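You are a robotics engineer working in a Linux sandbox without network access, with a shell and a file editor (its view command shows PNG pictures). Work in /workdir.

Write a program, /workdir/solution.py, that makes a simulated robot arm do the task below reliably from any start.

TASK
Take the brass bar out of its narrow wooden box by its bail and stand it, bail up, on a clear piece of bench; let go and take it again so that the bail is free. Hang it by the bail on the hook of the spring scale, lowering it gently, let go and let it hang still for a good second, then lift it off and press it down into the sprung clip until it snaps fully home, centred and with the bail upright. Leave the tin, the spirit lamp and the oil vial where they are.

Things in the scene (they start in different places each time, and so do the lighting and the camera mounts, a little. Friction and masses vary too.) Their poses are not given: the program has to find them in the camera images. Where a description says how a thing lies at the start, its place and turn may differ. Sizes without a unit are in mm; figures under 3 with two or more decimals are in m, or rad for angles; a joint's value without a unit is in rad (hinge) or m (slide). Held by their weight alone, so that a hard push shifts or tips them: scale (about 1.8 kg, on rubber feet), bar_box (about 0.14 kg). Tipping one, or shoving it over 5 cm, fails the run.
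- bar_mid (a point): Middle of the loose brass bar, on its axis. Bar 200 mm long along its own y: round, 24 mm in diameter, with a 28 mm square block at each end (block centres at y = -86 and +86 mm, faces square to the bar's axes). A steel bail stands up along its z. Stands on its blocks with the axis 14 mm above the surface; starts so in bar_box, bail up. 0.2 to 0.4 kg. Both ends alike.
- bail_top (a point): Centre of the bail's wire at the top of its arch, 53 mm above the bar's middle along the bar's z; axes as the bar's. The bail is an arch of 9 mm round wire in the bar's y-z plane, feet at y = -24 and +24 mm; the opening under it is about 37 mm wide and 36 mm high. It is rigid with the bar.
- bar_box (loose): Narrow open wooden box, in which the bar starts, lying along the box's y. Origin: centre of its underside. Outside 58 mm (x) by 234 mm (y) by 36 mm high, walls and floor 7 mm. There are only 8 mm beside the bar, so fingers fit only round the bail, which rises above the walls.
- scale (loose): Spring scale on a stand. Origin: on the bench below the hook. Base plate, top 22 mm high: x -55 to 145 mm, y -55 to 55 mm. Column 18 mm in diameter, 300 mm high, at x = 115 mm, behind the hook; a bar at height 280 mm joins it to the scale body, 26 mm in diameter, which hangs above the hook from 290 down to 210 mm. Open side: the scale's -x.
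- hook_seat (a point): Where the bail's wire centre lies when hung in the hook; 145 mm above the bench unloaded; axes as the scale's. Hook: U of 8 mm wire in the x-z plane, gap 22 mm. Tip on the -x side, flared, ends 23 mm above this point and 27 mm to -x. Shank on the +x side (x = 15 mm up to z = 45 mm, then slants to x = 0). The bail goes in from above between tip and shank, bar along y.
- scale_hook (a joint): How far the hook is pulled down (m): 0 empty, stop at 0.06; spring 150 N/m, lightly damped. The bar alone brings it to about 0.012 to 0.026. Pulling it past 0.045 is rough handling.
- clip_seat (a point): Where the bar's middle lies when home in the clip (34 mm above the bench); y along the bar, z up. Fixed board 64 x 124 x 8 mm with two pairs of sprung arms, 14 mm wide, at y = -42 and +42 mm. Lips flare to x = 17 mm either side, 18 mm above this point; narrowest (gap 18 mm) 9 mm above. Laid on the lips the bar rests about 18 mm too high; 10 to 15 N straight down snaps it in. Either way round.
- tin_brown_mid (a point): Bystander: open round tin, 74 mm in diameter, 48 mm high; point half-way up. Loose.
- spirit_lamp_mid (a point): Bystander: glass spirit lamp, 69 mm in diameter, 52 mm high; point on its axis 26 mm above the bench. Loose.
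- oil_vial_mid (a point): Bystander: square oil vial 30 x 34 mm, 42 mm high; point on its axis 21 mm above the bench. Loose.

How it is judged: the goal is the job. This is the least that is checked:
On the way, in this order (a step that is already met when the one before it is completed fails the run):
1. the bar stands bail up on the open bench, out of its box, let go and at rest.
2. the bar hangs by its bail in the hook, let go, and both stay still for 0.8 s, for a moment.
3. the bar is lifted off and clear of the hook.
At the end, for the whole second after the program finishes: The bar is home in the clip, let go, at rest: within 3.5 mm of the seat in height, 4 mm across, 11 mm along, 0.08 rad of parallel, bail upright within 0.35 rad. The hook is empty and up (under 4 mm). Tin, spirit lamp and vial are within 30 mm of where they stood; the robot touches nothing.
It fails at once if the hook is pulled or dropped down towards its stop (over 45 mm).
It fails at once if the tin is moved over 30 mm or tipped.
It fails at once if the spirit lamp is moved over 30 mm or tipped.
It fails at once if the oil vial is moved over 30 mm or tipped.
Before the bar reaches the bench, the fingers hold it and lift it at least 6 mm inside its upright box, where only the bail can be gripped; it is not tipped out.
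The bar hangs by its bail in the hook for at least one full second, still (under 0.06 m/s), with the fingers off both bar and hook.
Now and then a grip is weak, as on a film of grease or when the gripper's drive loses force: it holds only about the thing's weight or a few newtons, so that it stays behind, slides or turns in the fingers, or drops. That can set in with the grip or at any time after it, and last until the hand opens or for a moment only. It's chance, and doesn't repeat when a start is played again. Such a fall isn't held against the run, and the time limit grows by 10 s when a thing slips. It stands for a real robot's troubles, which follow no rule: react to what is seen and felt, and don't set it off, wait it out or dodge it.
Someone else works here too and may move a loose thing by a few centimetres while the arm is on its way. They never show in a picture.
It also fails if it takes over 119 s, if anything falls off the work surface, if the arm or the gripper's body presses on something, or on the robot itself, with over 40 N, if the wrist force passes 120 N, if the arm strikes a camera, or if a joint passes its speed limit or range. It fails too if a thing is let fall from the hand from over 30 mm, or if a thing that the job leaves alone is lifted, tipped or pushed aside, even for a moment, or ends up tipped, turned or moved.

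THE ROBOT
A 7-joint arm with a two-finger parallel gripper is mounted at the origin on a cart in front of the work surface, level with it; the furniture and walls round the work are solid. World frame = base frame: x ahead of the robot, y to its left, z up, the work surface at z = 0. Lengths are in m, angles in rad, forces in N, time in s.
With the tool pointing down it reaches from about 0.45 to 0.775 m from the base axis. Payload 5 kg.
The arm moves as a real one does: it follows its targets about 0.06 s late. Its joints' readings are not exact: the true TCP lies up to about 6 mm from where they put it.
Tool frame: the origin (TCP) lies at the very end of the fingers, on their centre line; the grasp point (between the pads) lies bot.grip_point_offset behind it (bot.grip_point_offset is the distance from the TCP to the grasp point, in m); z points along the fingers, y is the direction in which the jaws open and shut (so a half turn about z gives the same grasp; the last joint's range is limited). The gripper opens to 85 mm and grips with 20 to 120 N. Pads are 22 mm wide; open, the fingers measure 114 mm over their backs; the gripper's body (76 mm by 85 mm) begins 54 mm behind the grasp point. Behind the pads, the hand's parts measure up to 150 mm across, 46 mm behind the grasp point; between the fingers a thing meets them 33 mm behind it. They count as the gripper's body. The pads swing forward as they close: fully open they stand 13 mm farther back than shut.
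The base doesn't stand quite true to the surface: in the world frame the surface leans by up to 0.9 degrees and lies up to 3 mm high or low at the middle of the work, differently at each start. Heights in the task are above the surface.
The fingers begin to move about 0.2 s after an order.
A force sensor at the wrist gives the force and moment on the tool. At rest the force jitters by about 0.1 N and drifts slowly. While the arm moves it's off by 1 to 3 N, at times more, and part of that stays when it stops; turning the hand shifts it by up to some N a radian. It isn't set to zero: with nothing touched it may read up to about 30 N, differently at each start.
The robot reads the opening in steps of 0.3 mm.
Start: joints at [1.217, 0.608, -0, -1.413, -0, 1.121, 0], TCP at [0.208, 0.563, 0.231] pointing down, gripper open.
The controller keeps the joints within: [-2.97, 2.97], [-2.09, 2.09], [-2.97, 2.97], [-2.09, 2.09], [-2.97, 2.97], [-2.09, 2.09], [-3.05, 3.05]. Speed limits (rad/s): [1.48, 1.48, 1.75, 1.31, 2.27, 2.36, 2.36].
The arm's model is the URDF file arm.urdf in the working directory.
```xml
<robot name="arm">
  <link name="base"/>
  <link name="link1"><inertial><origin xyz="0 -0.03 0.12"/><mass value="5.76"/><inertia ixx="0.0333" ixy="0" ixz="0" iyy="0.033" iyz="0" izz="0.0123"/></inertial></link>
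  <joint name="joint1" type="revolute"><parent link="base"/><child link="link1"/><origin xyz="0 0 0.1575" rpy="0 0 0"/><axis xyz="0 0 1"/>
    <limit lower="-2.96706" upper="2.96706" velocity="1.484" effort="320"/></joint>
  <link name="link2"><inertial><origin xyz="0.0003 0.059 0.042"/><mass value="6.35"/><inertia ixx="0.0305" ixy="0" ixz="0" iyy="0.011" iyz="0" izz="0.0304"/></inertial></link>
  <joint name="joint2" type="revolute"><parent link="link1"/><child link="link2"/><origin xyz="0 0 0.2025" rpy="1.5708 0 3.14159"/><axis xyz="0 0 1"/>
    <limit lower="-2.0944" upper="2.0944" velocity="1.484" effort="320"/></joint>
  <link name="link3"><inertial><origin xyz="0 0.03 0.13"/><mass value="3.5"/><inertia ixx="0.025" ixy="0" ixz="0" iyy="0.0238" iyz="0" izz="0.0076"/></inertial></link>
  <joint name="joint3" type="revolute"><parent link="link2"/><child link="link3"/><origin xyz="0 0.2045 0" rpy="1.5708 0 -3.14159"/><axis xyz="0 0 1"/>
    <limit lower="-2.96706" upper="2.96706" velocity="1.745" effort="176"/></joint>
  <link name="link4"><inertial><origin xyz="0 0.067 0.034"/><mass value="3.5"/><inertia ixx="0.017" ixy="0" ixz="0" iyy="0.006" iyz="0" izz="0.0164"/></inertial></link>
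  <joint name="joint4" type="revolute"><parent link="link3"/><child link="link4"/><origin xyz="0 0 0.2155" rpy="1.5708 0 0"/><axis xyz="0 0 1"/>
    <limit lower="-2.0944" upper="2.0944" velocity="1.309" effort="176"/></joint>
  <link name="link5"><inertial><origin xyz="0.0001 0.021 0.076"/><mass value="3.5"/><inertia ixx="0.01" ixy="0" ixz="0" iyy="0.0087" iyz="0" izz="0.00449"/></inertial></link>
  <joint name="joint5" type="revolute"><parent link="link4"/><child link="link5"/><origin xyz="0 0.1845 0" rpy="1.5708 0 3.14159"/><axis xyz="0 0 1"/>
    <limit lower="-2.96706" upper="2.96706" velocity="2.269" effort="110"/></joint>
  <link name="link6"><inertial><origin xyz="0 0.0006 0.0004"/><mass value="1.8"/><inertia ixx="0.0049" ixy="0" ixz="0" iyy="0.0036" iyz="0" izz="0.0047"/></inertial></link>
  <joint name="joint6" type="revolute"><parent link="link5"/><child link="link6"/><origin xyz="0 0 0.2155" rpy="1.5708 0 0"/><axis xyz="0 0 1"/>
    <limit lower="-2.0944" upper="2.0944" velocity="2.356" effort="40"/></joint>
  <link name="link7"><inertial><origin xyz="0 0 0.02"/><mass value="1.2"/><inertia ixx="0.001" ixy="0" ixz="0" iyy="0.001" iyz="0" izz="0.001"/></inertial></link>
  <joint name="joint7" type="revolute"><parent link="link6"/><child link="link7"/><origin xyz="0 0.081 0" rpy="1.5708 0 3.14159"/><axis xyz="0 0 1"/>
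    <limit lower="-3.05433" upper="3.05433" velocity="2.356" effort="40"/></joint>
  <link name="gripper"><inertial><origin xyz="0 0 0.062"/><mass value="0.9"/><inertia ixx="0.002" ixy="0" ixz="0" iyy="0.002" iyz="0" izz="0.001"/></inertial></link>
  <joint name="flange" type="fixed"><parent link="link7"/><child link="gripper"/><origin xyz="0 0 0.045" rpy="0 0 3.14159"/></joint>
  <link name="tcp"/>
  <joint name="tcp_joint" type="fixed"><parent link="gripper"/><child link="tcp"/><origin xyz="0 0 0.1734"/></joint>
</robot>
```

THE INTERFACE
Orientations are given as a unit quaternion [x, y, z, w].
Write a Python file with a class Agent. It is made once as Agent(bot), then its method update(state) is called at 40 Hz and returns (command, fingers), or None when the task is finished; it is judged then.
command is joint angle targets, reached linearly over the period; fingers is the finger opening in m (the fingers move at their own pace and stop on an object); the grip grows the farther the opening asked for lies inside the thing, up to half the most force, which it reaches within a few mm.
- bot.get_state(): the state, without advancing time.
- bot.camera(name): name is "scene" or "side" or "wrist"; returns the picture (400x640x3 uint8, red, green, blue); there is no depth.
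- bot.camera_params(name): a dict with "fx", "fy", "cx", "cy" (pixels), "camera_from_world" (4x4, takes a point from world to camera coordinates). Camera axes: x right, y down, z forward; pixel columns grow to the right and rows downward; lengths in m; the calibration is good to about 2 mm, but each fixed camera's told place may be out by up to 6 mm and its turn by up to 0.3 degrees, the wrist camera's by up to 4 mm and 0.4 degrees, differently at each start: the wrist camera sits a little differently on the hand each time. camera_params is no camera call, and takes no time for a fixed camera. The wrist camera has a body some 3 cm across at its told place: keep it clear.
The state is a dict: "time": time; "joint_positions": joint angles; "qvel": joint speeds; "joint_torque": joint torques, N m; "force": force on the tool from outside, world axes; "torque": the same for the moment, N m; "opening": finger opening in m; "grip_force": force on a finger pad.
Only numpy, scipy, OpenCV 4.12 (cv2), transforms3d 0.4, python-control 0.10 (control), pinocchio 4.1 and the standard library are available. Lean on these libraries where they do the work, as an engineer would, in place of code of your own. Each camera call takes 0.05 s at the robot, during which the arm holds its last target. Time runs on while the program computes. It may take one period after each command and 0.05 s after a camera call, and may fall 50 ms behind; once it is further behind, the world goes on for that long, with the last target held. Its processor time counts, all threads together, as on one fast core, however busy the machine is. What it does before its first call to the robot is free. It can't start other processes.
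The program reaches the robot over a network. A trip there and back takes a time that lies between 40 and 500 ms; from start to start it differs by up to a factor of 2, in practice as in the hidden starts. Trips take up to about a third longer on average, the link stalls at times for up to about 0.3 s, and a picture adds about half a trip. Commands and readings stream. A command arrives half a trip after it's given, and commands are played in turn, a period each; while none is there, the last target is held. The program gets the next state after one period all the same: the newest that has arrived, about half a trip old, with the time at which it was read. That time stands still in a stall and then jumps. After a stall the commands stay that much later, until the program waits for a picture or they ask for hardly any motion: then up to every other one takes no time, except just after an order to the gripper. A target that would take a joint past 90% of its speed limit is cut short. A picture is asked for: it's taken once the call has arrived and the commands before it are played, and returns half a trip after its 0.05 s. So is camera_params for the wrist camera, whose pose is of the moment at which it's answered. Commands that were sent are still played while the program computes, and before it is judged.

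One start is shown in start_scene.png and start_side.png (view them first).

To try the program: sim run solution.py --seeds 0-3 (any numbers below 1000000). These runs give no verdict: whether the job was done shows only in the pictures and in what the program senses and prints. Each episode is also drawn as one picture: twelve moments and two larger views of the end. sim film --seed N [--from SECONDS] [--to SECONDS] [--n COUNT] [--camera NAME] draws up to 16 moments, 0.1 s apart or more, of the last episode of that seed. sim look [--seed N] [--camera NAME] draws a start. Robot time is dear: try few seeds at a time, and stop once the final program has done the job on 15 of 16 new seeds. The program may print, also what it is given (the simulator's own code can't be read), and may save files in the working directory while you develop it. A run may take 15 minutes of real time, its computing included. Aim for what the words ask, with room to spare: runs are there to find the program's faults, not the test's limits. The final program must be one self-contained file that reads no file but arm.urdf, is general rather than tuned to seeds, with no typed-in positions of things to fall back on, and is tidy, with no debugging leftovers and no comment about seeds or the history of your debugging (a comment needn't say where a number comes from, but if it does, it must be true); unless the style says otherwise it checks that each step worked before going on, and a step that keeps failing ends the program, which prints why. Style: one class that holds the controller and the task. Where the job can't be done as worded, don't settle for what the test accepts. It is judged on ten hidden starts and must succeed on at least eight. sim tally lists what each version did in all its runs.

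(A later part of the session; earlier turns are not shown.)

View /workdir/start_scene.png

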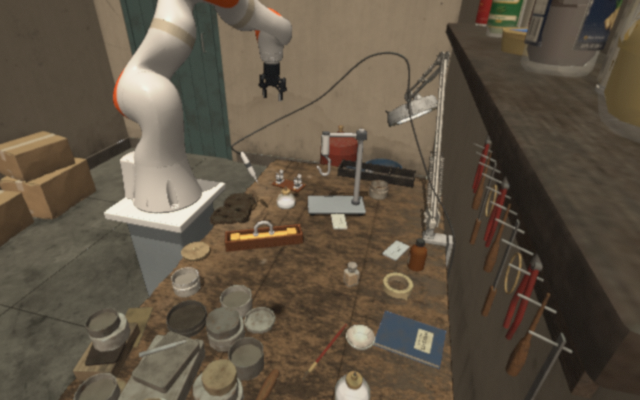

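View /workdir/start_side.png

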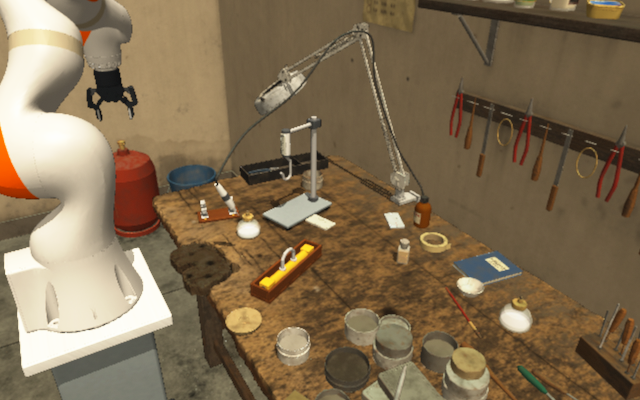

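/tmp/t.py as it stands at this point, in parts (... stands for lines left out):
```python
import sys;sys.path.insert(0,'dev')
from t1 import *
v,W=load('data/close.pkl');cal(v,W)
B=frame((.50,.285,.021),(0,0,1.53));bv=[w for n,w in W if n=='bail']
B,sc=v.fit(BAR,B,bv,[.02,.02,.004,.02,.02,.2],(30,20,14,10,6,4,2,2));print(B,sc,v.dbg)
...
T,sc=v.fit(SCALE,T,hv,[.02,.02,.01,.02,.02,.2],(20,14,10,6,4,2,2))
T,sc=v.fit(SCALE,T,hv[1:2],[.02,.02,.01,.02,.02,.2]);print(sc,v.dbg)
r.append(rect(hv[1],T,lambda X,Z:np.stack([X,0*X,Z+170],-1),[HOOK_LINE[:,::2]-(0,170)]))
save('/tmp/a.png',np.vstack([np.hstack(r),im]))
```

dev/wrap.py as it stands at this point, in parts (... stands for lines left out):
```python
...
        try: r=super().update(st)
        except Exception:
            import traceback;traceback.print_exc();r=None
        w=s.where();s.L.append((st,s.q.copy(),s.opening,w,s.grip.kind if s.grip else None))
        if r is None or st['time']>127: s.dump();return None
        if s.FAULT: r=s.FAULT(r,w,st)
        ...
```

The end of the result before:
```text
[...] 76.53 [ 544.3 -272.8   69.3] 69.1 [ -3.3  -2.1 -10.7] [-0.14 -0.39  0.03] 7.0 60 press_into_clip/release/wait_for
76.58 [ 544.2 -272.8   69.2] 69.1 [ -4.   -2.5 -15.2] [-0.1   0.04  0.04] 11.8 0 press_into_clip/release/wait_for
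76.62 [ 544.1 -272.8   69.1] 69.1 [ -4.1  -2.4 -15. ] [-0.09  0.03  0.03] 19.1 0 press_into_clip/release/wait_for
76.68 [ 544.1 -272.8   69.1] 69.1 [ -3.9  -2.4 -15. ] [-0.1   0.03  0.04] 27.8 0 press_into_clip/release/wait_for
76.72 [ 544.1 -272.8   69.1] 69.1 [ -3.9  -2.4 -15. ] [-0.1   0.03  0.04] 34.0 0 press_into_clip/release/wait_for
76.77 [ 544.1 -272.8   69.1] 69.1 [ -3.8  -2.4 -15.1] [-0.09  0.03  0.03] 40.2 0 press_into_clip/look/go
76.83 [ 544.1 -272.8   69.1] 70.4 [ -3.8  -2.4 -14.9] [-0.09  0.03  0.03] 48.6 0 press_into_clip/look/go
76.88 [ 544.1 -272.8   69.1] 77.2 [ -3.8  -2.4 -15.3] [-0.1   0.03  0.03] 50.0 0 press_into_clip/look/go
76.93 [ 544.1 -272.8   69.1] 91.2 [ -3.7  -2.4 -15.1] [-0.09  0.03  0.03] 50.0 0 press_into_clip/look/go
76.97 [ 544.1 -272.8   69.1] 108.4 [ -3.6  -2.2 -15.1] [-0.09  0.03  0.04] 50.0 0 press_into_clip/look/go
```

```bash
cd /workdir; cat > /tmp/t.py <<'E'
import sys;sys.path.insert(0,'dev')
from show import *
import t1
a,d=load('data/r18427279.pkl')
items=[]
for i in (4,5,7,8,9,12,13,15,16,17,25,27,28):
    s=d['S'][i];F=max([x for x in d['F'] if x['n']=='BAR' and i in x['views']],key=lambda x:x['score']);items.append((a.make_view(s['im'],s['tool'],s['opening']),F['pose']))
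S,L=pickle.load(open('data/close.pkl','rb'))
for s in S:
    if s['name']=='bail': items.append((a.make_view(s['im'],fk(s['q']),.085),frame((.4834,.2648,.0233),(0,0,1.524))))
def model(p):
    c,z1,y2,z2,y1,r,R=p
    blk=lambda s:np.vstack([box((-14,14),((72+c)*s,(100-c)*s),(-14+c,14-c)),box((-14+c,14-c),(72*s,100*s),(-14+c,14-c)),box((-14+c,14-c),((72+c)*s,(100-c)*s),(-14,14))])
    return made_of(BRASS,[rod((0,-72,0),(0,72,0),R),blk(1),blk(-1)])+BAR[3:5]+made_of(STEEL,wire([(0,-24,14),(0,-y1,z1),(0,-y2,z2),(0,0,53),(0,y2,z2),(0,y1,z1),(0,24,14)],r))
def cost(p,pr=False):
    m=model(p);e=[]
    for v,T in items:
        T2,sc=a.fit(m,T,[v],(.01,.01,.01,.05,.05,.05),(4,2,2,2))
        _,px,n,mat=a.outline(v,m,T2,a.covered(v));miss,sh=a.edges(v,px,n,mat,2);e.append(np.mean(np.minimum(miss**2,1.5)))
        if pr: print(np.round(T2[:3,3]*1e3,1),'%.2f'%sc,np.round(np.degrees(T2[2,:2]),1))
    return np.mean(e)
p=np.array([.01,36,13,49.5,24,4.5,12]);best=cost(p,True);print(best)
for it in range(3):
    for k,h in enumerate([.6,1.5,.8,.7,.5,.15,.15]):
        for sg in(1,-1):
            while True:
                q=p.copy();q[k]+=sg*h/(1+it*.5);c=cost(q)
                if c<best-1e-4:p,best=q,c
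                else:break
    print(p,best)
cost(p,True)
o=[]
for i in (6,2,10,17):
    s=d['S'][i];v=a.make_view(s['im'],s['tool'],s['opening']);g=np.log(v.rgb[...,1]+4);hp=np.abs(cv2.GaussianBlur(g,(0,0),.8)-cv2.GaussianBlur(g,(0,0),3));t=cv2.medianBlur(np.clip(hp*2000,0,255).astype('u1'),15)
    o.append(np.hstack([s['im'],np.dstack([v.foreign*255]*3).astype('u1'),cv2.applyColorMap(np.clip(t.astype(int)*2,0,255).astype('u1'),cv2.COLORMAP_TURBO)[...,::-1]]))
save('/tmp/a.png',np.vstack(o))
E
OMP_NUM_THREADS=1 python /tmp/t.py
```

View /tmp/a.png

```text
[481.9 267.1  28. ] 0.97 [-1.5  0.9]
[481.8 266.5  27.8] 0.93 [-1.5  0.9]
[ 424.2 -168.5  122.7] 0.97 [ 0.3 -3.1]
[ 425.2 -167.    12.4] 0.92 [-0.1 -0.6]
[ 424.1 -170.8   16.1] 0.91 [-0.3 -0.6]
[ 425.8 -168.5   17.1] 0.95 [0.6 0.3]
[ 424.8 -168.3   16.8] 0.95 [ 0.7 -0. ]
[ 390.2 -230.6   10.3] 0.94 [0.3 1.7]
[ 390.5 -228.1   14.7] 0.95 [0.4 0.8]
[ 474.1 -110.6  128.3] 0.96 [-15.7   0.1]
[ 471.1 -117.   127.2] 0.94 [-15.3   2.2]
[ 396.3 -233.7   15.7] 0.95 [0.5 0.1]
[ 395.5 -234.3   16.5] 0.95 [ 0.7 -0. ]
[483.3 262.7  25.7] 0.87 [-0.2  0.2]
[482.2 264.4  26.7] 0.96 [ 0.7 -0.7]
0.2129657302761529
[ 1.81 36.   13.8  49.5  23.5   4.5  12.  ] 0.1445030375277556
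[ 1.81   37.     13.8    49.5    23.1667  4.5    12.    ] 0.1430535936740704
[ 2.11   37.     13.8    49.5    23.1667  4.5    12.    ] 0.1417812646756871
[481.9 267.1  29.1] 0.98 [-1.5  0.3]
[481.9 266.5  29. ] 0.96 [-1.6  0.3]
[ 424.2 -168.2  121.9] 1.00 [ 0.4 -1.6]
[ 425.1 -167.4   12.9] 0.93 [-0.1 -0.2]
[ 424.1 -170.8   15.3] 0.95 [-0.2 -0.4]
[ 425.8 -168.4   18.3] 0.97 [0.6 0.7]
[ 424.8 -168.4   17.6] 0.99 [0.7 0.8]
[ 390.3 -230.2   11.2] 0.95 [0.4 0.5]
[ 390.6 -228.    13.7] 0.99 [0.4 1.3]
[ 474.1 -110.3  128.2] 0.97 [-15.6   0. ]
[ 471.2 -116.8  127.3] 0.99 [-15.3   2. ]
[ 396.2 -233.7   17.1] 0.98 [0.6 0.6]
[ 395.4 -234.4   17.5] 0.99 [0.8 0.7]
[483.3 261.9  28. ] 0.97 [0.7 0.2]
[482.1 264.4  28.8] 1.00 [ 0.6 -0.9]
```

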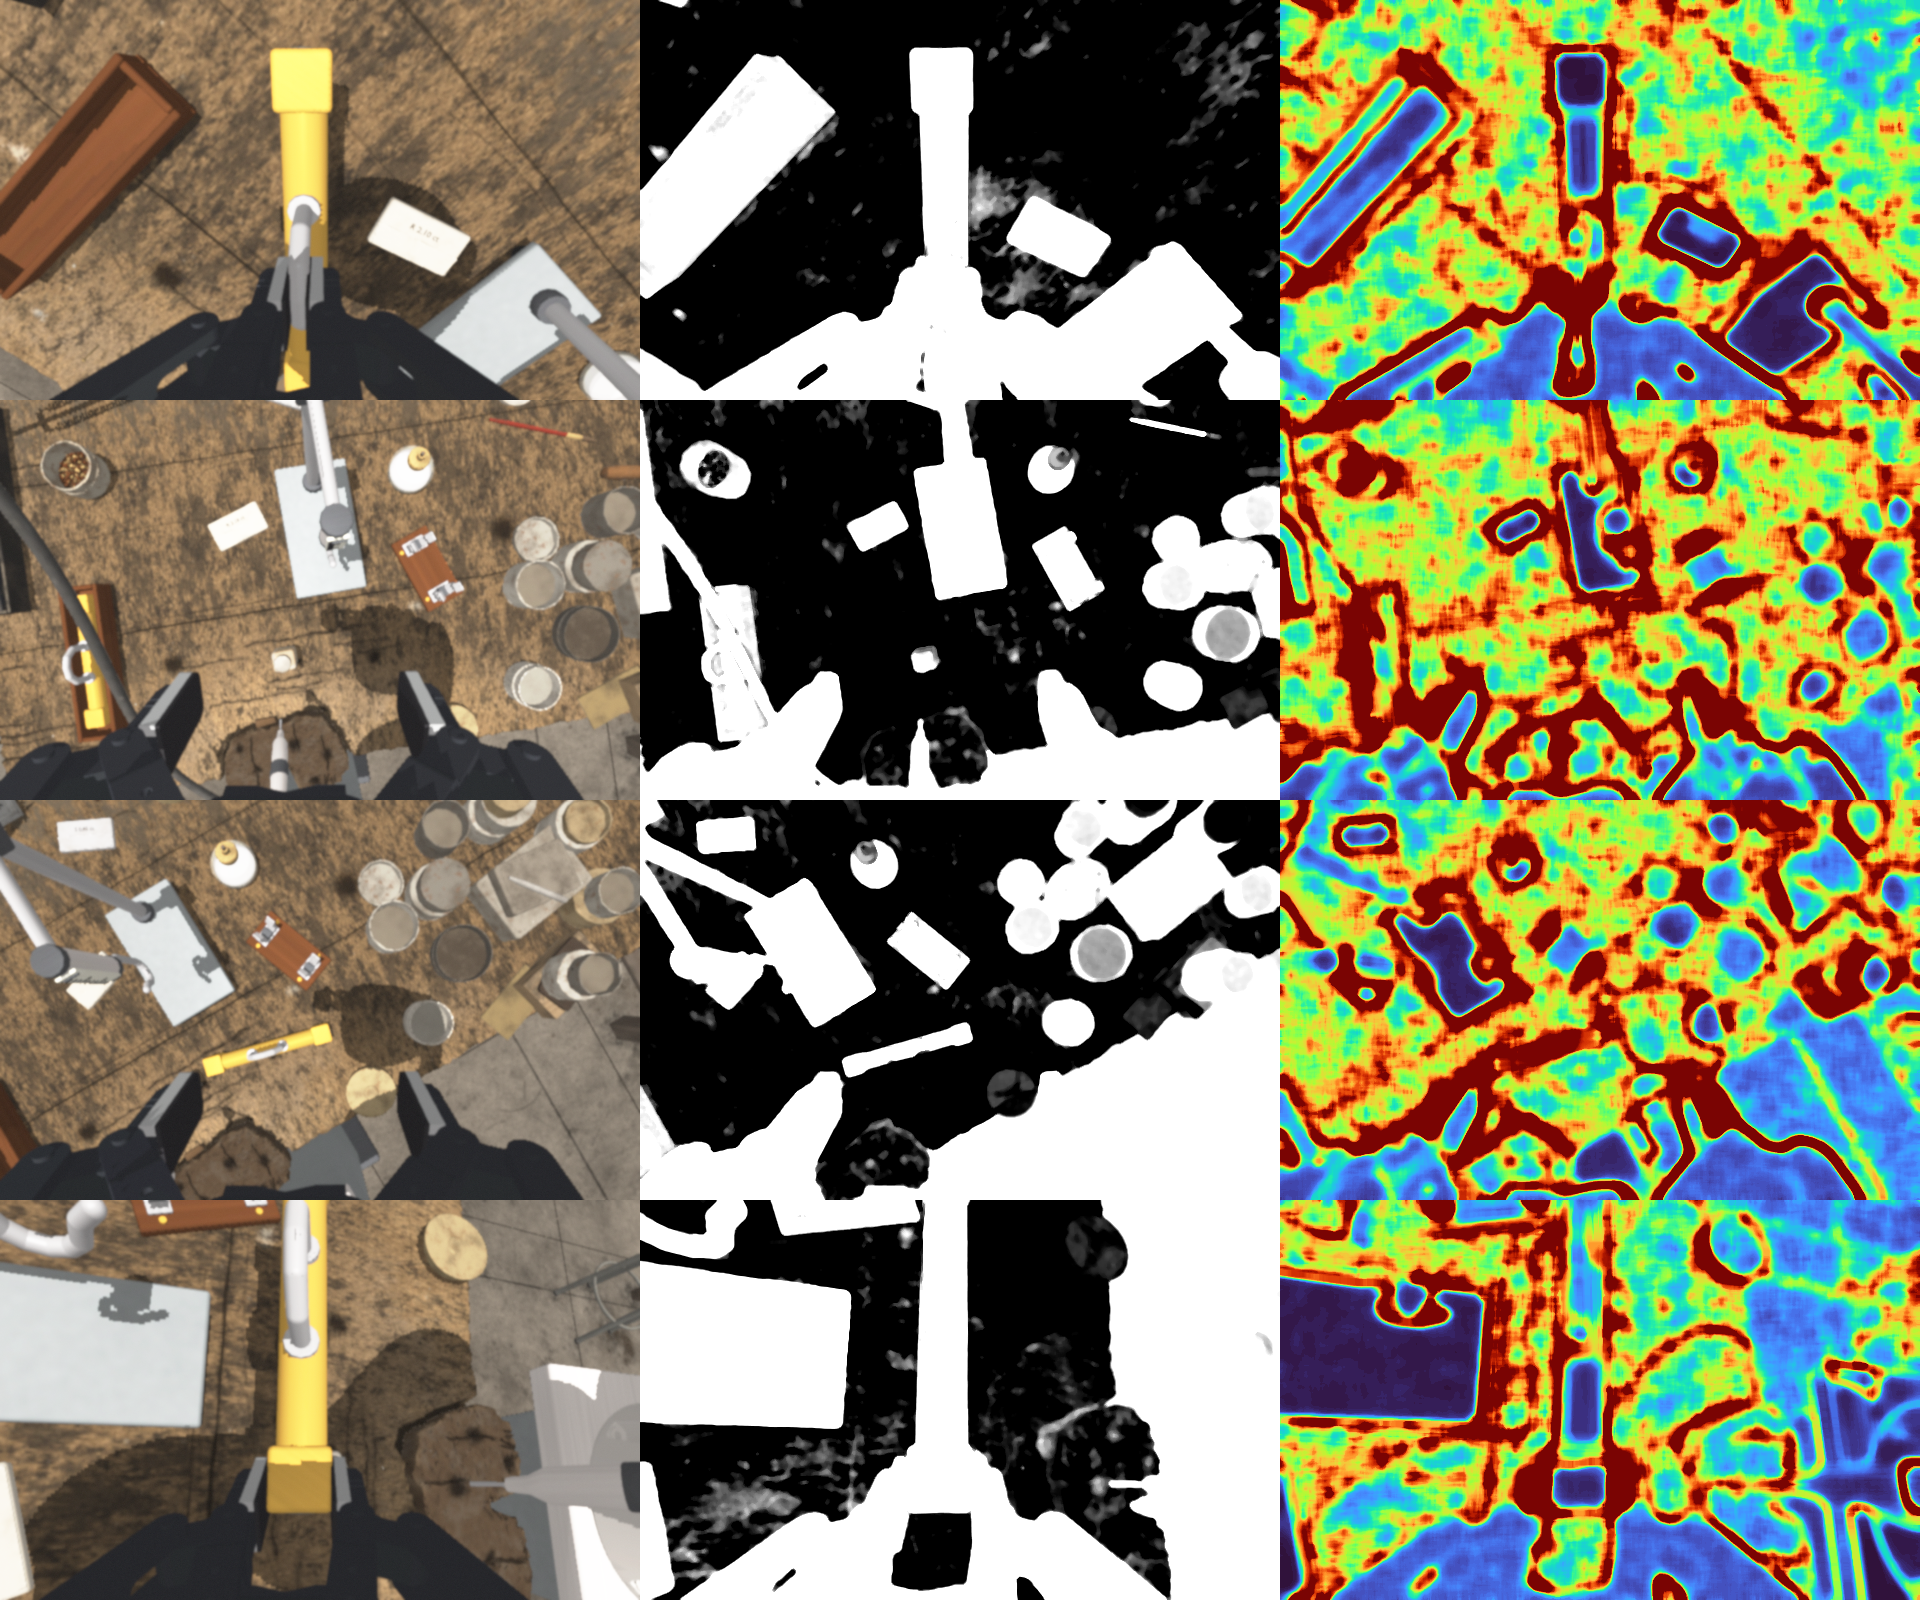

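```bash
cd /workdir; python - <<'E'
s=open('solution.py').read()
def rep(a,b,n=1):
    global s
    assert s.count(a)>=1,a
    s=s.replace(a,b)
def between(a,b,new):
    global s
    i=s.index(a);j=s.index(b,i);s=s[:i]+new+s[j:]
rep('''def rod(a, b, radius):''','''def block(y):
    """An end block of the bar: a cube with its edges taken off."""
    corners = [box(*[(-14, 14) if i == axis else (-12, 12) for i in range(3)]) for axis in range(3)]
    return np.vstack(corners) + (0, y * MM, 0)


def rod(a, b, radius):''')
between("BAR = (made_of","STAND =",'''BAR = (made_of(BRASS, [rod((0, -72, 0), (0, 72, 0), 12), block(-86), block(86)])
       + made_of(VAGUE, [rod((0, y, 9), (0, y, 16), 8) for y in (-24, 24)])
       + made_of(STEEL, wire([(0, -24, 14), (0, -23.2, 37), (0, -13.8, 49.5), (0, 0, 53),
                              (0, 13.8, 49.5), (0, 23.2, 37), (0, 24, 14)], 4.5)))
''')
rep('''def wrap(angle):''','''def yaw_of(pose):
    return azimuth(pose[:3, 1]) - np.pi / 2


def wrap(angle):''')
rep("(azimuth(pose[:3, 1]) - np.pi / 2) * UP","yaw_of(pose) * UP")
rep("(azimuth(pose[:3, 1]) - np.pi / 2 + turn)","(yaw_of(pose) + turn)")
rep("SPRING = 150.0\n","SPRING = 150.0\nFIRM_GRIP = 25.0\n")
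rep('''        self.weight = 0.0
''','''        self.firm = False               # whether the fingers have kept their force since closing
        self.taken_from = None
        self.weight = 0.0
''')
between("    def work(self):","    def survey(self):",'''    def work(self):
        tries = Counter()
        trouble = None
        while not self.home:
            step = self.recover if trouble and self.distances is not None else self.next_step()
            name = step.__name__.replace("_", " ")
            tries[name] += 1
            if tries[name] > 2 * TRIES:
                self.say(f"giving up: '{name}' is needed again and again")
                return
            try:
                yield from step()
                trouble = None
            except RuntimeError as error:
                trouble, self.route = error, []
                tries[name, "failed"] += 1
                self.say(f"'{name}' failed: {trouble}")
                if tries[name, "failed"] == TRIES:
                    self.say(f"giving up: '{name}' has failed {TRIES} times")
                    return
        self.say("done: the bar has been weighed and is home in the clip")

    def next_step(self):
        if self.distances is None:
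            return self.survey
        if self.on_hook():
            return self.lift_off if self.weighed else self.let_hang
        if self.bar[2, 2] > 0.85:
            if self.weighed and self.choose_grip("bail"):
                return self.press_into_clip
            if self.stood and not self.weighed and self.choose_grip("block"):
                return self.hang
        return self.stand_on_bench

    def on_hook(self):
        x, y, z = apply(inv(self.scale) @ self.bar, BAIL_TOP)
        return np.hypot(x, y) < 0.022 and z > 0.1

''')
rep('''        self.scale, self.bar, self.clip = (
            frame((*pose[:2, 3], height), yaw_of(pose) * UP)
''','''        self.scale, self.bar, self.clip = (
            frame((*pose[:2, 3], height), yaw_of(pose) * UP)
''')
rep("yield from self.lift()","self.plan_lift()")
between("    def lift(self):","    def release(self):",'''    def plan_lift(self):
        tool = self.fk(self.q)
        self.plan_line(raised(tool, 0.012), 0.05)
        self.plan_line(raised(tool, max(CARRY_HEIGHT + self.bench(tool[:3, 3]) - self.bar[2, 3], 0.02)), 0.2)

    def put_down(self):
        """Stands the bar on clear bench, placed so that the next grip can be taken."""
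        for _ in range(TRIES):
            spot = self.choose_spot()
            self.plan_travel(raised(spot, CARRY_HEIGHT - AXIS_HEIGHT) @ self.grip.tool)
            view = yield from self.check_hold()
            if self.spot_still_clear(spot, view):
                break
        else:
            raise RuntimeError("no piece of bench stays clear")
        tool = spot @ inv(self.held)
        doubt = 0.004 + 0.015 * norm(self.bench_samples - spot[:3, 3], axis=1).min()
        self.plan_line(raised(tool, 0.02), 0.2)
        self.plan_line(raised(tool, doubt), 0.06)
        yield from self.go()
        loaded = yield from self.feel()
        yield from self.press_down(doubt + 0.012, 6.5, loaded)
        yield from self.release()
        self.weight = (yield from self.feel())[2] - loaded[2]
        self.note_bench(self.bar[:3, 3] - AXIS_HEIGHT * UP)
        self.plan_line(backed(self.fk(self.q), 0.06), CARRY_SPEED)
        self.stood = self.stood or self.bar[2, 2] > 0.85
        self.say("stood the bar on the bench")

    def lay_down(self):
        """Lays a bar that has swung down in the block grip flat again, about its low end."""
        end = np.array([0, -np.sign(self.grip.tool[1, 3]) * 0.1, 0])
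        pitch = np.arcsin(abs(self.bar[2, 1]))
        low = apply(self.bar, end)
        flat = frame(rotvec=yaw_of(self.bar) * UP) @ self.lying_flat()
        flat[:3, 3] = np.r_[low[:2], self.bench(low) + AXIS_HEIGHT] - flat[:3, :3] @ end

        def swung(angle):
            shift = 0.184 * (np.sin(angle) * UP + (1 - np.cos(angle)) * flat[:3, :3] @ end / norm(end))
            return frame(shift) @ flat @ self.grip.tool

        q = self.ik(flat @ self.grip.tool)
        if q is None or self.room_for(q, self.grip.opening, flat) < -0.004:
            flat = self.choose_spot()
            self.plan_line(raised(self.fk(self.q), max(0.09 - low[2], 0)), NEAR_SPEED)
            self.plan_travel(raised(swung(pitch), 0.08))
            yield from self.check_hold()
        for angle in np.linspace(pitch, 0.05, 6):
            self.plan_line(swung(angle), 0.08)
        yield from self.go()
        self.held = inv(self.grip.tool)
        yield from self.press_down(0.025, 12, (yield from self.feel()))
        yield from self.release()

''')
rep('''        self.grip, self.held = grip, inv(grip.tool)
''','''        if self.state["grip_force"] < FIRM_GRIP:
            raise RuntimeError("the grip is weak")
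        self.grip, self.held, self.firm, self.taken_from = grip, inv(grip.tool), True, self.bar
''')
rep('''        self.opening = self.grip.opening if self.grip else 0.062
        self.grip = self.held = None
''','''        self.opening = self.grip.opening
        self.held = None
''')
rep('''        self.plan_line(self.bar @ grip.tool, 0.08)
''','''        self.grip = grip
        self.plan_line(self.bar @ grip.tool, 0.08)
''')
rep("self.grip, self.held, self.firm, self.taken_from = grip, inv","self.held, self.firm, self.taken_from = inv")
rep("the grip in use, and the bar's pose in the tool frame","the last grip taken; the bar's pose in the hand, if held")
rep('''        view = yield from self.look()
        self.see_held(view)
        shift, turn = gap(inv(self.held), self.grip.tool)
        if shift > 0.02 or turn > 0.2:
''','''        view = yield from self.look()
        before = self.held
        self.see_held(view)
        shift, turn = gap(self.held, before)
        if shift > 0.012 or turn > 0.15:
''')
rep('''        stretch = np.clip(self.weight / SPRING, 0.012, 0.027)
        self.plan_line(self.hook_pose(side, 0, SEAT_HEIGHT - stretch, 0), 0.025)
        view = yield from self.check_hold()
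        if self.hook_stretch(view, stretch) < 0.5 * stretch:
''','''        self.plan_line(self.hook_pose(side, 0, SEAT_HEIGHT - self.sag(), 0), 0.025)
        view = yield from self.check_hold()
        if self.hook_stretch(view, self.sag()) < 0.5 * self.sag():
''')
rep('''    def let_hang(self):''','''    def sag(self):
        """How far the bar's weight draws the hook down."""
        return np.clip(self.weight / SPRING, 0.012, 0.027)

    def let_hang(self):''')
rep('''        side = 0.0 if self.bar[:3, 0] @ self.scale[:3, 0] > 0 else np.pi
''','''        side = self.way_round(self.scale)
''')
between("    def seat(self):","    # ------------------------------------------------------------------ handling",'''    def way_round(self, pose):
        """The half turn, or none, that brings `pose` nearest to how the bar lies."""
        return 0.0 if self.bar[:3, 1] @ pose[:3, 1] > 0 else np.pi

    def seat(self):
        return self.clip @ frame(rotvec=self.way_round(self.clip) * UP)

    def recover(self):
        """Gets the hand empty and clear, then finds the bar."""
        yield from self.settle()
        if self.held is not None and not self.lost():
            self.see_held((yield from self.look()))
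            yield from self.get_rid_of_bar()
        elif self.opening == 0:
            yield from self.release()
        if not self.route:
            self.plan_line(backed(self.fk(self.q), 0.07), NEAR_SPEED, must=False)
        yield from self.search_bar()

    def get_rid_of_bar(self):
        """Lets go of a bar that is still in the fingers, once something carries it."""
        self.firm = False
        if self.on_hook():
            self.held = inv(self.grip.tool)
            self.plan_line(self.hook_pose(self.way_round(self.scale), 0, SEAT_HEIGHT - self.sag(), 0), 0.04)
            yield from self.go()
            yield from self.release()
            return
        x, y, z = apply(inv(self.scale) @ self.bar, BAIL_TOP)
        if abs(x) < 0.07 and abs(y) < 0.08 and z > 0.1:
            self.plan_line(frame(self.scale[:3, 0] * (HOOK_WAY[0][0] - x)) @ self.fk(self.q), HOOK_SPEED)
            yield from self.check_hold()
        if self.grip.kind == "block" and self.bar[2, 1] * np.sign(self.grip.tool[1, 3]) > 0.15:
            yield from self.lay_down()
            return
        for rest in (self.taken_from, raised(self.clip, 0.018)):
            offset = (self.bar - rest)[:3, 3]
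            if norm(offset[:2]) < 0.008:
                self.plan_line(raised(self.fk(self.q), min(0.003 - offset[2], 0)), 0.08)
                yield from self.go()
                yield from self.release()
                return
        yield from self.put_down()

    def search_bar(self):
        """Finds the bar, lying any way up: from where the hand is, or else in two views from above."""
        loose = (0.02, 0.02, 0.02, 0.2, 0.4, 0.1)
        rolls = [frame(rotvec=(0, roll, 0)) for roll in (0, -np.pi / 2, np.pi / 2)]

        def guesses(views):
            places = [self.match(BAR_PATCH, views, frame(height * UP)) for height in (0.018, 0.04, 0.075)]
            return [place @ roll for place in places for roll in rolls]

        views = [(yield from self.look())]
        try:
            self.bar = self.best_fit("bar", BAR, [self.bar] + guesses(views), views, loose, 0.8)
        except RuntimeError:
            self.opening = 0.085
            bearing = azimuth(self.bar[:3, 3])
            views = []
            for offset in np.array([0.15, -0.15]) * (1 if self.q[0] > bearing else -1):
                self.plan_travel(self.overview(bearing + offset))
                views.append((yield from self.look()))
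                views[-1].cover.append((SCALE_HEAD + STAND[2:], self.scale))
            self.bar = self.best_fit("bar", BAR, guesses(views), views, loose, 0.4)
        self.say("found the bar again")

''')
rep('''            room = self.clearance([q, above], grip.opening, fingertips=False).min()
            if room > -0.012:''','''            room = min(self.room_for(q, grip.opening), self.room_for(above, grip.opening))
            if room > -0.008:''')
rep('''        rolls = [frame(rotvec=(0, roll, 0)) for roll in (0, np.pi / 2, -np.pi / 2, np.pi)]
        roll = next(r for r in rolls if (r @ self.grip.tool)[2, 2] < -0.3)
''','''        roll = self.lying_flat()
''')
rep('''    def choose_spot(self):''','''    def lying_flat(self):
        """The way up that this grip can lay the bar: upright if it can."""
        rolls = [frame(rotvec=(0, roll, 0)) for roll in (0, np.pi / 2, -np.pi / 2, np.pi)]
        return next(roll for roll in rolls if (roll @ self.grip.tool)[2, 2] < -0.3)

    def choose_spot(self):''')
rep('''            if all(q is not None for q in qs) and self.clearance(qs, then.opening, low_things=False).min() > 0.03:''',
'''            if all(q is not None for q in qs) and self.scale_room(self.balls(qs, then.opening)).min() > 0.03:''')
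rep('''                room = self.clearance(way, self.grip.opening).min()''','''                room = min(self.room_for(q, self.grip.opening) for q in way)''')
rep("self.clearance([q], held=self.held)[0]","self.clearance([q])")
rep("self.clearance([start, goal], held=self.held).min()","self.clearance([start, goal])")
rep("self.clearance(self.between(nodes[i], nodes[j]), held=self.held).min()","self.clearance(self.between(nodes[i], nodes[j]))")
between("    def clearance(self","    # ------------------------------------------------------------------ seeing",'''    def balls(self, qs, opening, held=None):
        """Balls round the fingers (the first four), the hand, a bar in it and the forearm, for each of `qs`."""
        hand = self.hand_balls(opening)
        if held is not None:
            hand = np.vstack([hand, self.placed(held, BAR_BALLS)])
        balls = []
        for q in qs:
            tool = self.fk(q)
            forearm = np.linspace(self.data.oMi[4].translation, self.data.oMi[6].translation, 5)[:-1]
            balls.append(np.vstack([self.placed(tool, hand), np.c_[forearm, np.full(4, 0.075)]]))
        return np.array(balls)

    def scale_room(self, balls):
        scale = self.placed(self.scale, SCALE_BALLS)
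        distances = cdist(balls[..., :3].reshape(-1, 3), scale[:, :3]) - scale[:, 3]
        return distances.min(axis=1).reshape(balls.shape[:-1]) - balls[..., 3]

    def room(self, balls):
        return np.minimum(self.scale_room(balls), self.map_distance(balls[..., :3]) - balls[..., 3])

    def over_bench(self, balls):
        return balls[..., 2] - balls[..., 3] - self.bench(balls)

    def clearance(self, qs):
        """The least room that the arm and what it holds have on a way."""
        balls = self.balls(qs, self.opening if self.held is None else self.grip.width, self.held)
        return min(self.room(balls).min(), self.over_bench(balls).min())

    def room_for(self, q, opening, bar=None):
        """The room for a grip, in which the fingers and the bar may be down at the bench."""
        balls = self.balls([q], opening)[0]
        room = min(self.room(balls).min(), self.over_bench(balls[4:]).min())
        return room if bar is None else min(room, self.room(self.placed(bar, BAR_BALLS)).min())

''')
between("        resting = np.median","    def wait(self",'''        resting = np.median([s["force"] for s in self.recent], axis=0)
        start = self.fk(path[0])
        for k, target in enumerate(targets):
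            velocity, self.q = target - self.q, target
            yield
            # The sensor's zero shifts as the hand turns.
            allowed = force_limit + 10 * gap(start, self.fk(target))[1]
            pushed = min(norm(s["force"] - resting) for s in list(self.recent)[-3:]) > allowed
            trouble = self.grip_trouble() or (pushed and "the hand has met something")
            if trouble:
                for share in (0.75, 0.5, 0.25):
                    self.q = self.q + share * velocity
                    yield
                if pushed:
                    self.route = [(q, NEAR_SPEED) for q in targets[max(k - 24, 0):k + 1][::-1]]
                    yield from self.go(force_limit=np.inf)
                raise RuntimeError(trouble)

    def grip_trouble(self):
        if self.held is None:
            return None
        if self.lost():
            return "the bar has left the fingers"
        if self.firm and self.state["grip_force"] < FIRM_GRIP:
            self.firm = False
            return "the grip has weakened"
        return None

    def press_down(self, distance, force, unloaded):
        """Creeps down until the force has risen by `force`, then eases off to light contact.

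        The target leads the last reported position by less than a millimetre, so that the
        delay of the link cannot build up a large force.
        """
        start, depth = self.fk(self.q), 0.0
        trail = []
        while True:
            reached = start[2, 3] - self.fk(self.state["joint_positions"])[2, 3]
            push = self.state["force"][2] - unloaded[2]
            trail.append((reached, push))
            if push > force:
                break
            if self.lost():
                raise RuntimeError("the bar has left the fingers")
            if reached > distance - 0.0005 or len(trail) > 12 / PERIOD:
                raise RuntimeError("the bar has met nothing firm")
            lead = 0.0009 if push < 1.2 else 0.00045 + push / 40000
            depth = max(depth, min(depth + 0.005 * PERIOD, reached + lead, distance))
            q = self.ik(raised(start, -depth), self.q)
            if q is None:
                raise RuntimeError("the arm cannot reach down far enough")
            self.q = q
            yield
        touch = max([0.0] + [reached for reached, push in trail if push < 0.6 * force])
        self.q = self.ik(raised(start, -touch), self.q)
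        yield from self.wait(0.1)

''')
rep("press_down(0.013, 24,","press_down(0.013, 22,")
rep('''        # The plate is wide enough to pass for a tall thing, but its height is known.
        self.obstacles[2:] &= ~self.footprint(self.scale, (-0.06, 0.15), (-0.06, 0.06))
        self.obstacles[:2] |= self.footprint(self.scale, (-0.055, 0.145), (-0.055, 0.055))
        self.update_distances()
''','''        self.obstacles[0] |= np.hypot(MAP_X[:, None], MAP_Y) < NEAREST
        # Wide things pass for tall ones, but the heights of these three are known.
        self.obstacles[2:] &= ~self.footprint(self.scale, (-0.065, 0.155), (-0.065, 0.065))
        self.obstacles[3:] &= ~self.footprint(self.bar, (-0.055, 0.055), (-0.135, 0.135))
        self.obstacles[4:] &= ~self.footprint(self.clip, (-0.05, 0.05), (-0.08, 0.08))
        self.note_plate()

    def note_plate(self):
        self.obstacles[:2] |= self.footprint(self.scale, (-0.055, 0.145), (-0.055, 0.055))
        self.update_distances()
''')
rep("TRIES = 4","NEAREST = 0.37    # the survey sees too little of the bench nearer to the base than this\n\nTRIES = 4")
rep("found = visible & (value > 0.5)","found = visible & (value > 0.9)")
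rep("ramp(red + yellow, 0.38, 0.22)])","ramp(red + yellow, 0.38, 0.22)])")
rep("np.maximum.reduce([likeness[BRASS], likeness[WOOD]","np.maximum.reduce([ramp(yellow - red, 0.13, 0.21), likeness[WOOD]")
rep('''        return gap(before, self.scale)[0]''','''        self.note_plate()
        self.note_bench(self.scale[:3, 3])
        return gap(before, self.scale)[0]''')
rep('''        view.cover.append((BAR, self.bar))
        return view''','''        view.cover.append((BAR, self.bar))
        return view''')
open('solution.py','w').write(s)
E
sed -i 's/s.grip.kind if s.grip else None/s.grip.kind if s.held is not None else None/' dev/wrap.py
OMP_NUM_THREADS=1 python dev/off.py >/dev/null && dev/go.sh 1-4
```

View /tmp/a.png

```text
seed 1: ran (65.95 s, 1.14 s of it while the program computed)
  peaks (forces smoothed over 0.04 s; joint_speed as a share of its limit): {'wrist_N': 31.62, 'joint_speed': 0.69}
  printed:
       4.7 s  found the bar, the scale and the clip
       9.3 s  'stand on bench' failed: the grip has weakened
      11.8 s  found the bar again
      23.7 s  stood the bar on the bench
      36.9 s  hung the bar (2.8 N)
      40.8 s  the bar has hung still
      45.8 s  lifted the bar off the hook
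      51.9 s  stood the bar on the bench
      64.4 s  the bar lies -0.1 mm across, -0.4 mm along and 2.5 mm above the seat
      64.4 s  done: the bar has been weighed and is home in the clip
    data/r18834830.pkl
seed 2: ran (74.79 s, 1.29 s of it while the program computed)
  peaks (forces smoothed over 0.04 s; joint_speed as a share of its limit): {'wrist_N': 31.0, 'joint_speed': 0.69}; upsets: ['scale was moved 19 mm at 10.6 s']
  printed:
       4.4 s  found the bar, the scale and the clip
      15.1 s  stood the bar on the bench
      26.4 s  hung the bar (3.7 N)
      28.4 s  the bar has hung still
      33.4 s  lifted the bar off the hook
      38.8 s  stood the bar on the bench
      50.1 s  the bar lies 0.7 mm across, -0.2 mm along and 5.8 mm above the seat
      50.1 s  'press into clip' failed: the bar is not home in the clip
      51.2 s  found the bar again
      57.7 s  the bar lies -0.2 mm across, 0.2 mm along and 5.7 mm above the seat
      57.7 s  'press into clip' failed: the bar is not home in the clip
      58.9 s  found the bar again
      65.6 s  the bar lies -0.3 mm across, 0.1 mm along and 5.9 mm above the seat
      65.6 s  'press into clip' failed: the bar is not home in the clip
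      66.8 s  found the bar again
      73.3 s  the bar lies -1.0 mm across, 0.7 mm along and 5.7 mm above the seat
      73.3 s  'press into clip' failed: the bar is not home in the clip
      73.3 s  giving up: 'press into clip' has failed 4 times
    data/r18844328.pkl
seed 3: ran (59.51 s, 0.93 s of it while the program computed)
  peaks (forces smoothed over 0.04 s; joint_speed as a share of its limit): {'wrist_N': 30.74, 'joint_speed': 0.69}; upsets: ['scale was moved 25 mm at 5.9 s']
  printed:
       4.6 s  found the bar, the scale and the clip
      17.8 s  stood the bar on the bench
      31.2 s  hung the bar (2.3 N)
      33.4 s  the bar has hung still
      38.3 s  lifted the bar off the hook
      45.8 s  stood the bar on the bench
      58.0 s  the bar lies 0.1 mm across, 0.5 mm along and 3.2 mm above the seat
      58.0 s  done: the bar has been weighed and is home in the clip
    data/r18825276.pkl
seed 4: ran (90.38 s, 1.31 s of it while the program computed)
  peaks (forces smoothed over 0.04 s; joint_speed as a share of its limit): {'wrist_N': 95.36, 'joint_speed': 0.69}
  printed:
       4.8 s  found the bar, the scale and the clip
      16.7 s  stood the bar on the bench
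      27.4 s  hung the bar (3.0 N)
      32.3 s  the bar has hung still
      37.7 s  lifted the bar off the hook
      43.7 s  stood the bar on the bench
      54.8 s  the bar lies 0.7 mm across, 1.0 mm along and 9.3 mm above the seat
      54.8 s  'press into clip' failed: the bar is not home in the clip
      56.0 s  found the bar again
      62.4 s  the bar lies -0.0 mm across, -0.3 mm along and 9.0 mm above the seat
      62.4 s  'press into clip' failed: the bar is not home in the clip
      63.6 s  found the bar again
      80.0 s  'press into clip' failed: the bar has met nothing firm
      82.5 s  found the bar again
      88.8 s  the bar lies -0.2 mm across, -1.7 mm along and 8.7 mm above the seat
      88.8 s  'press into clip' failed: the bar is not home in the clip
      88.8 s  giving up: 'press into clip' has failed 4 times
    data/r18876452.pkl
seed 1 drawn, picture: /workdir/pics/film_16_1.png
seed 2 drawn, picture: /workdir/pics/film_16_2.png
seed 3 drawn, picture: /workdir/pics/film_16_3.png
seed 4 drawn, picture: /workdir/pics/film_16_4.png
4 run
```

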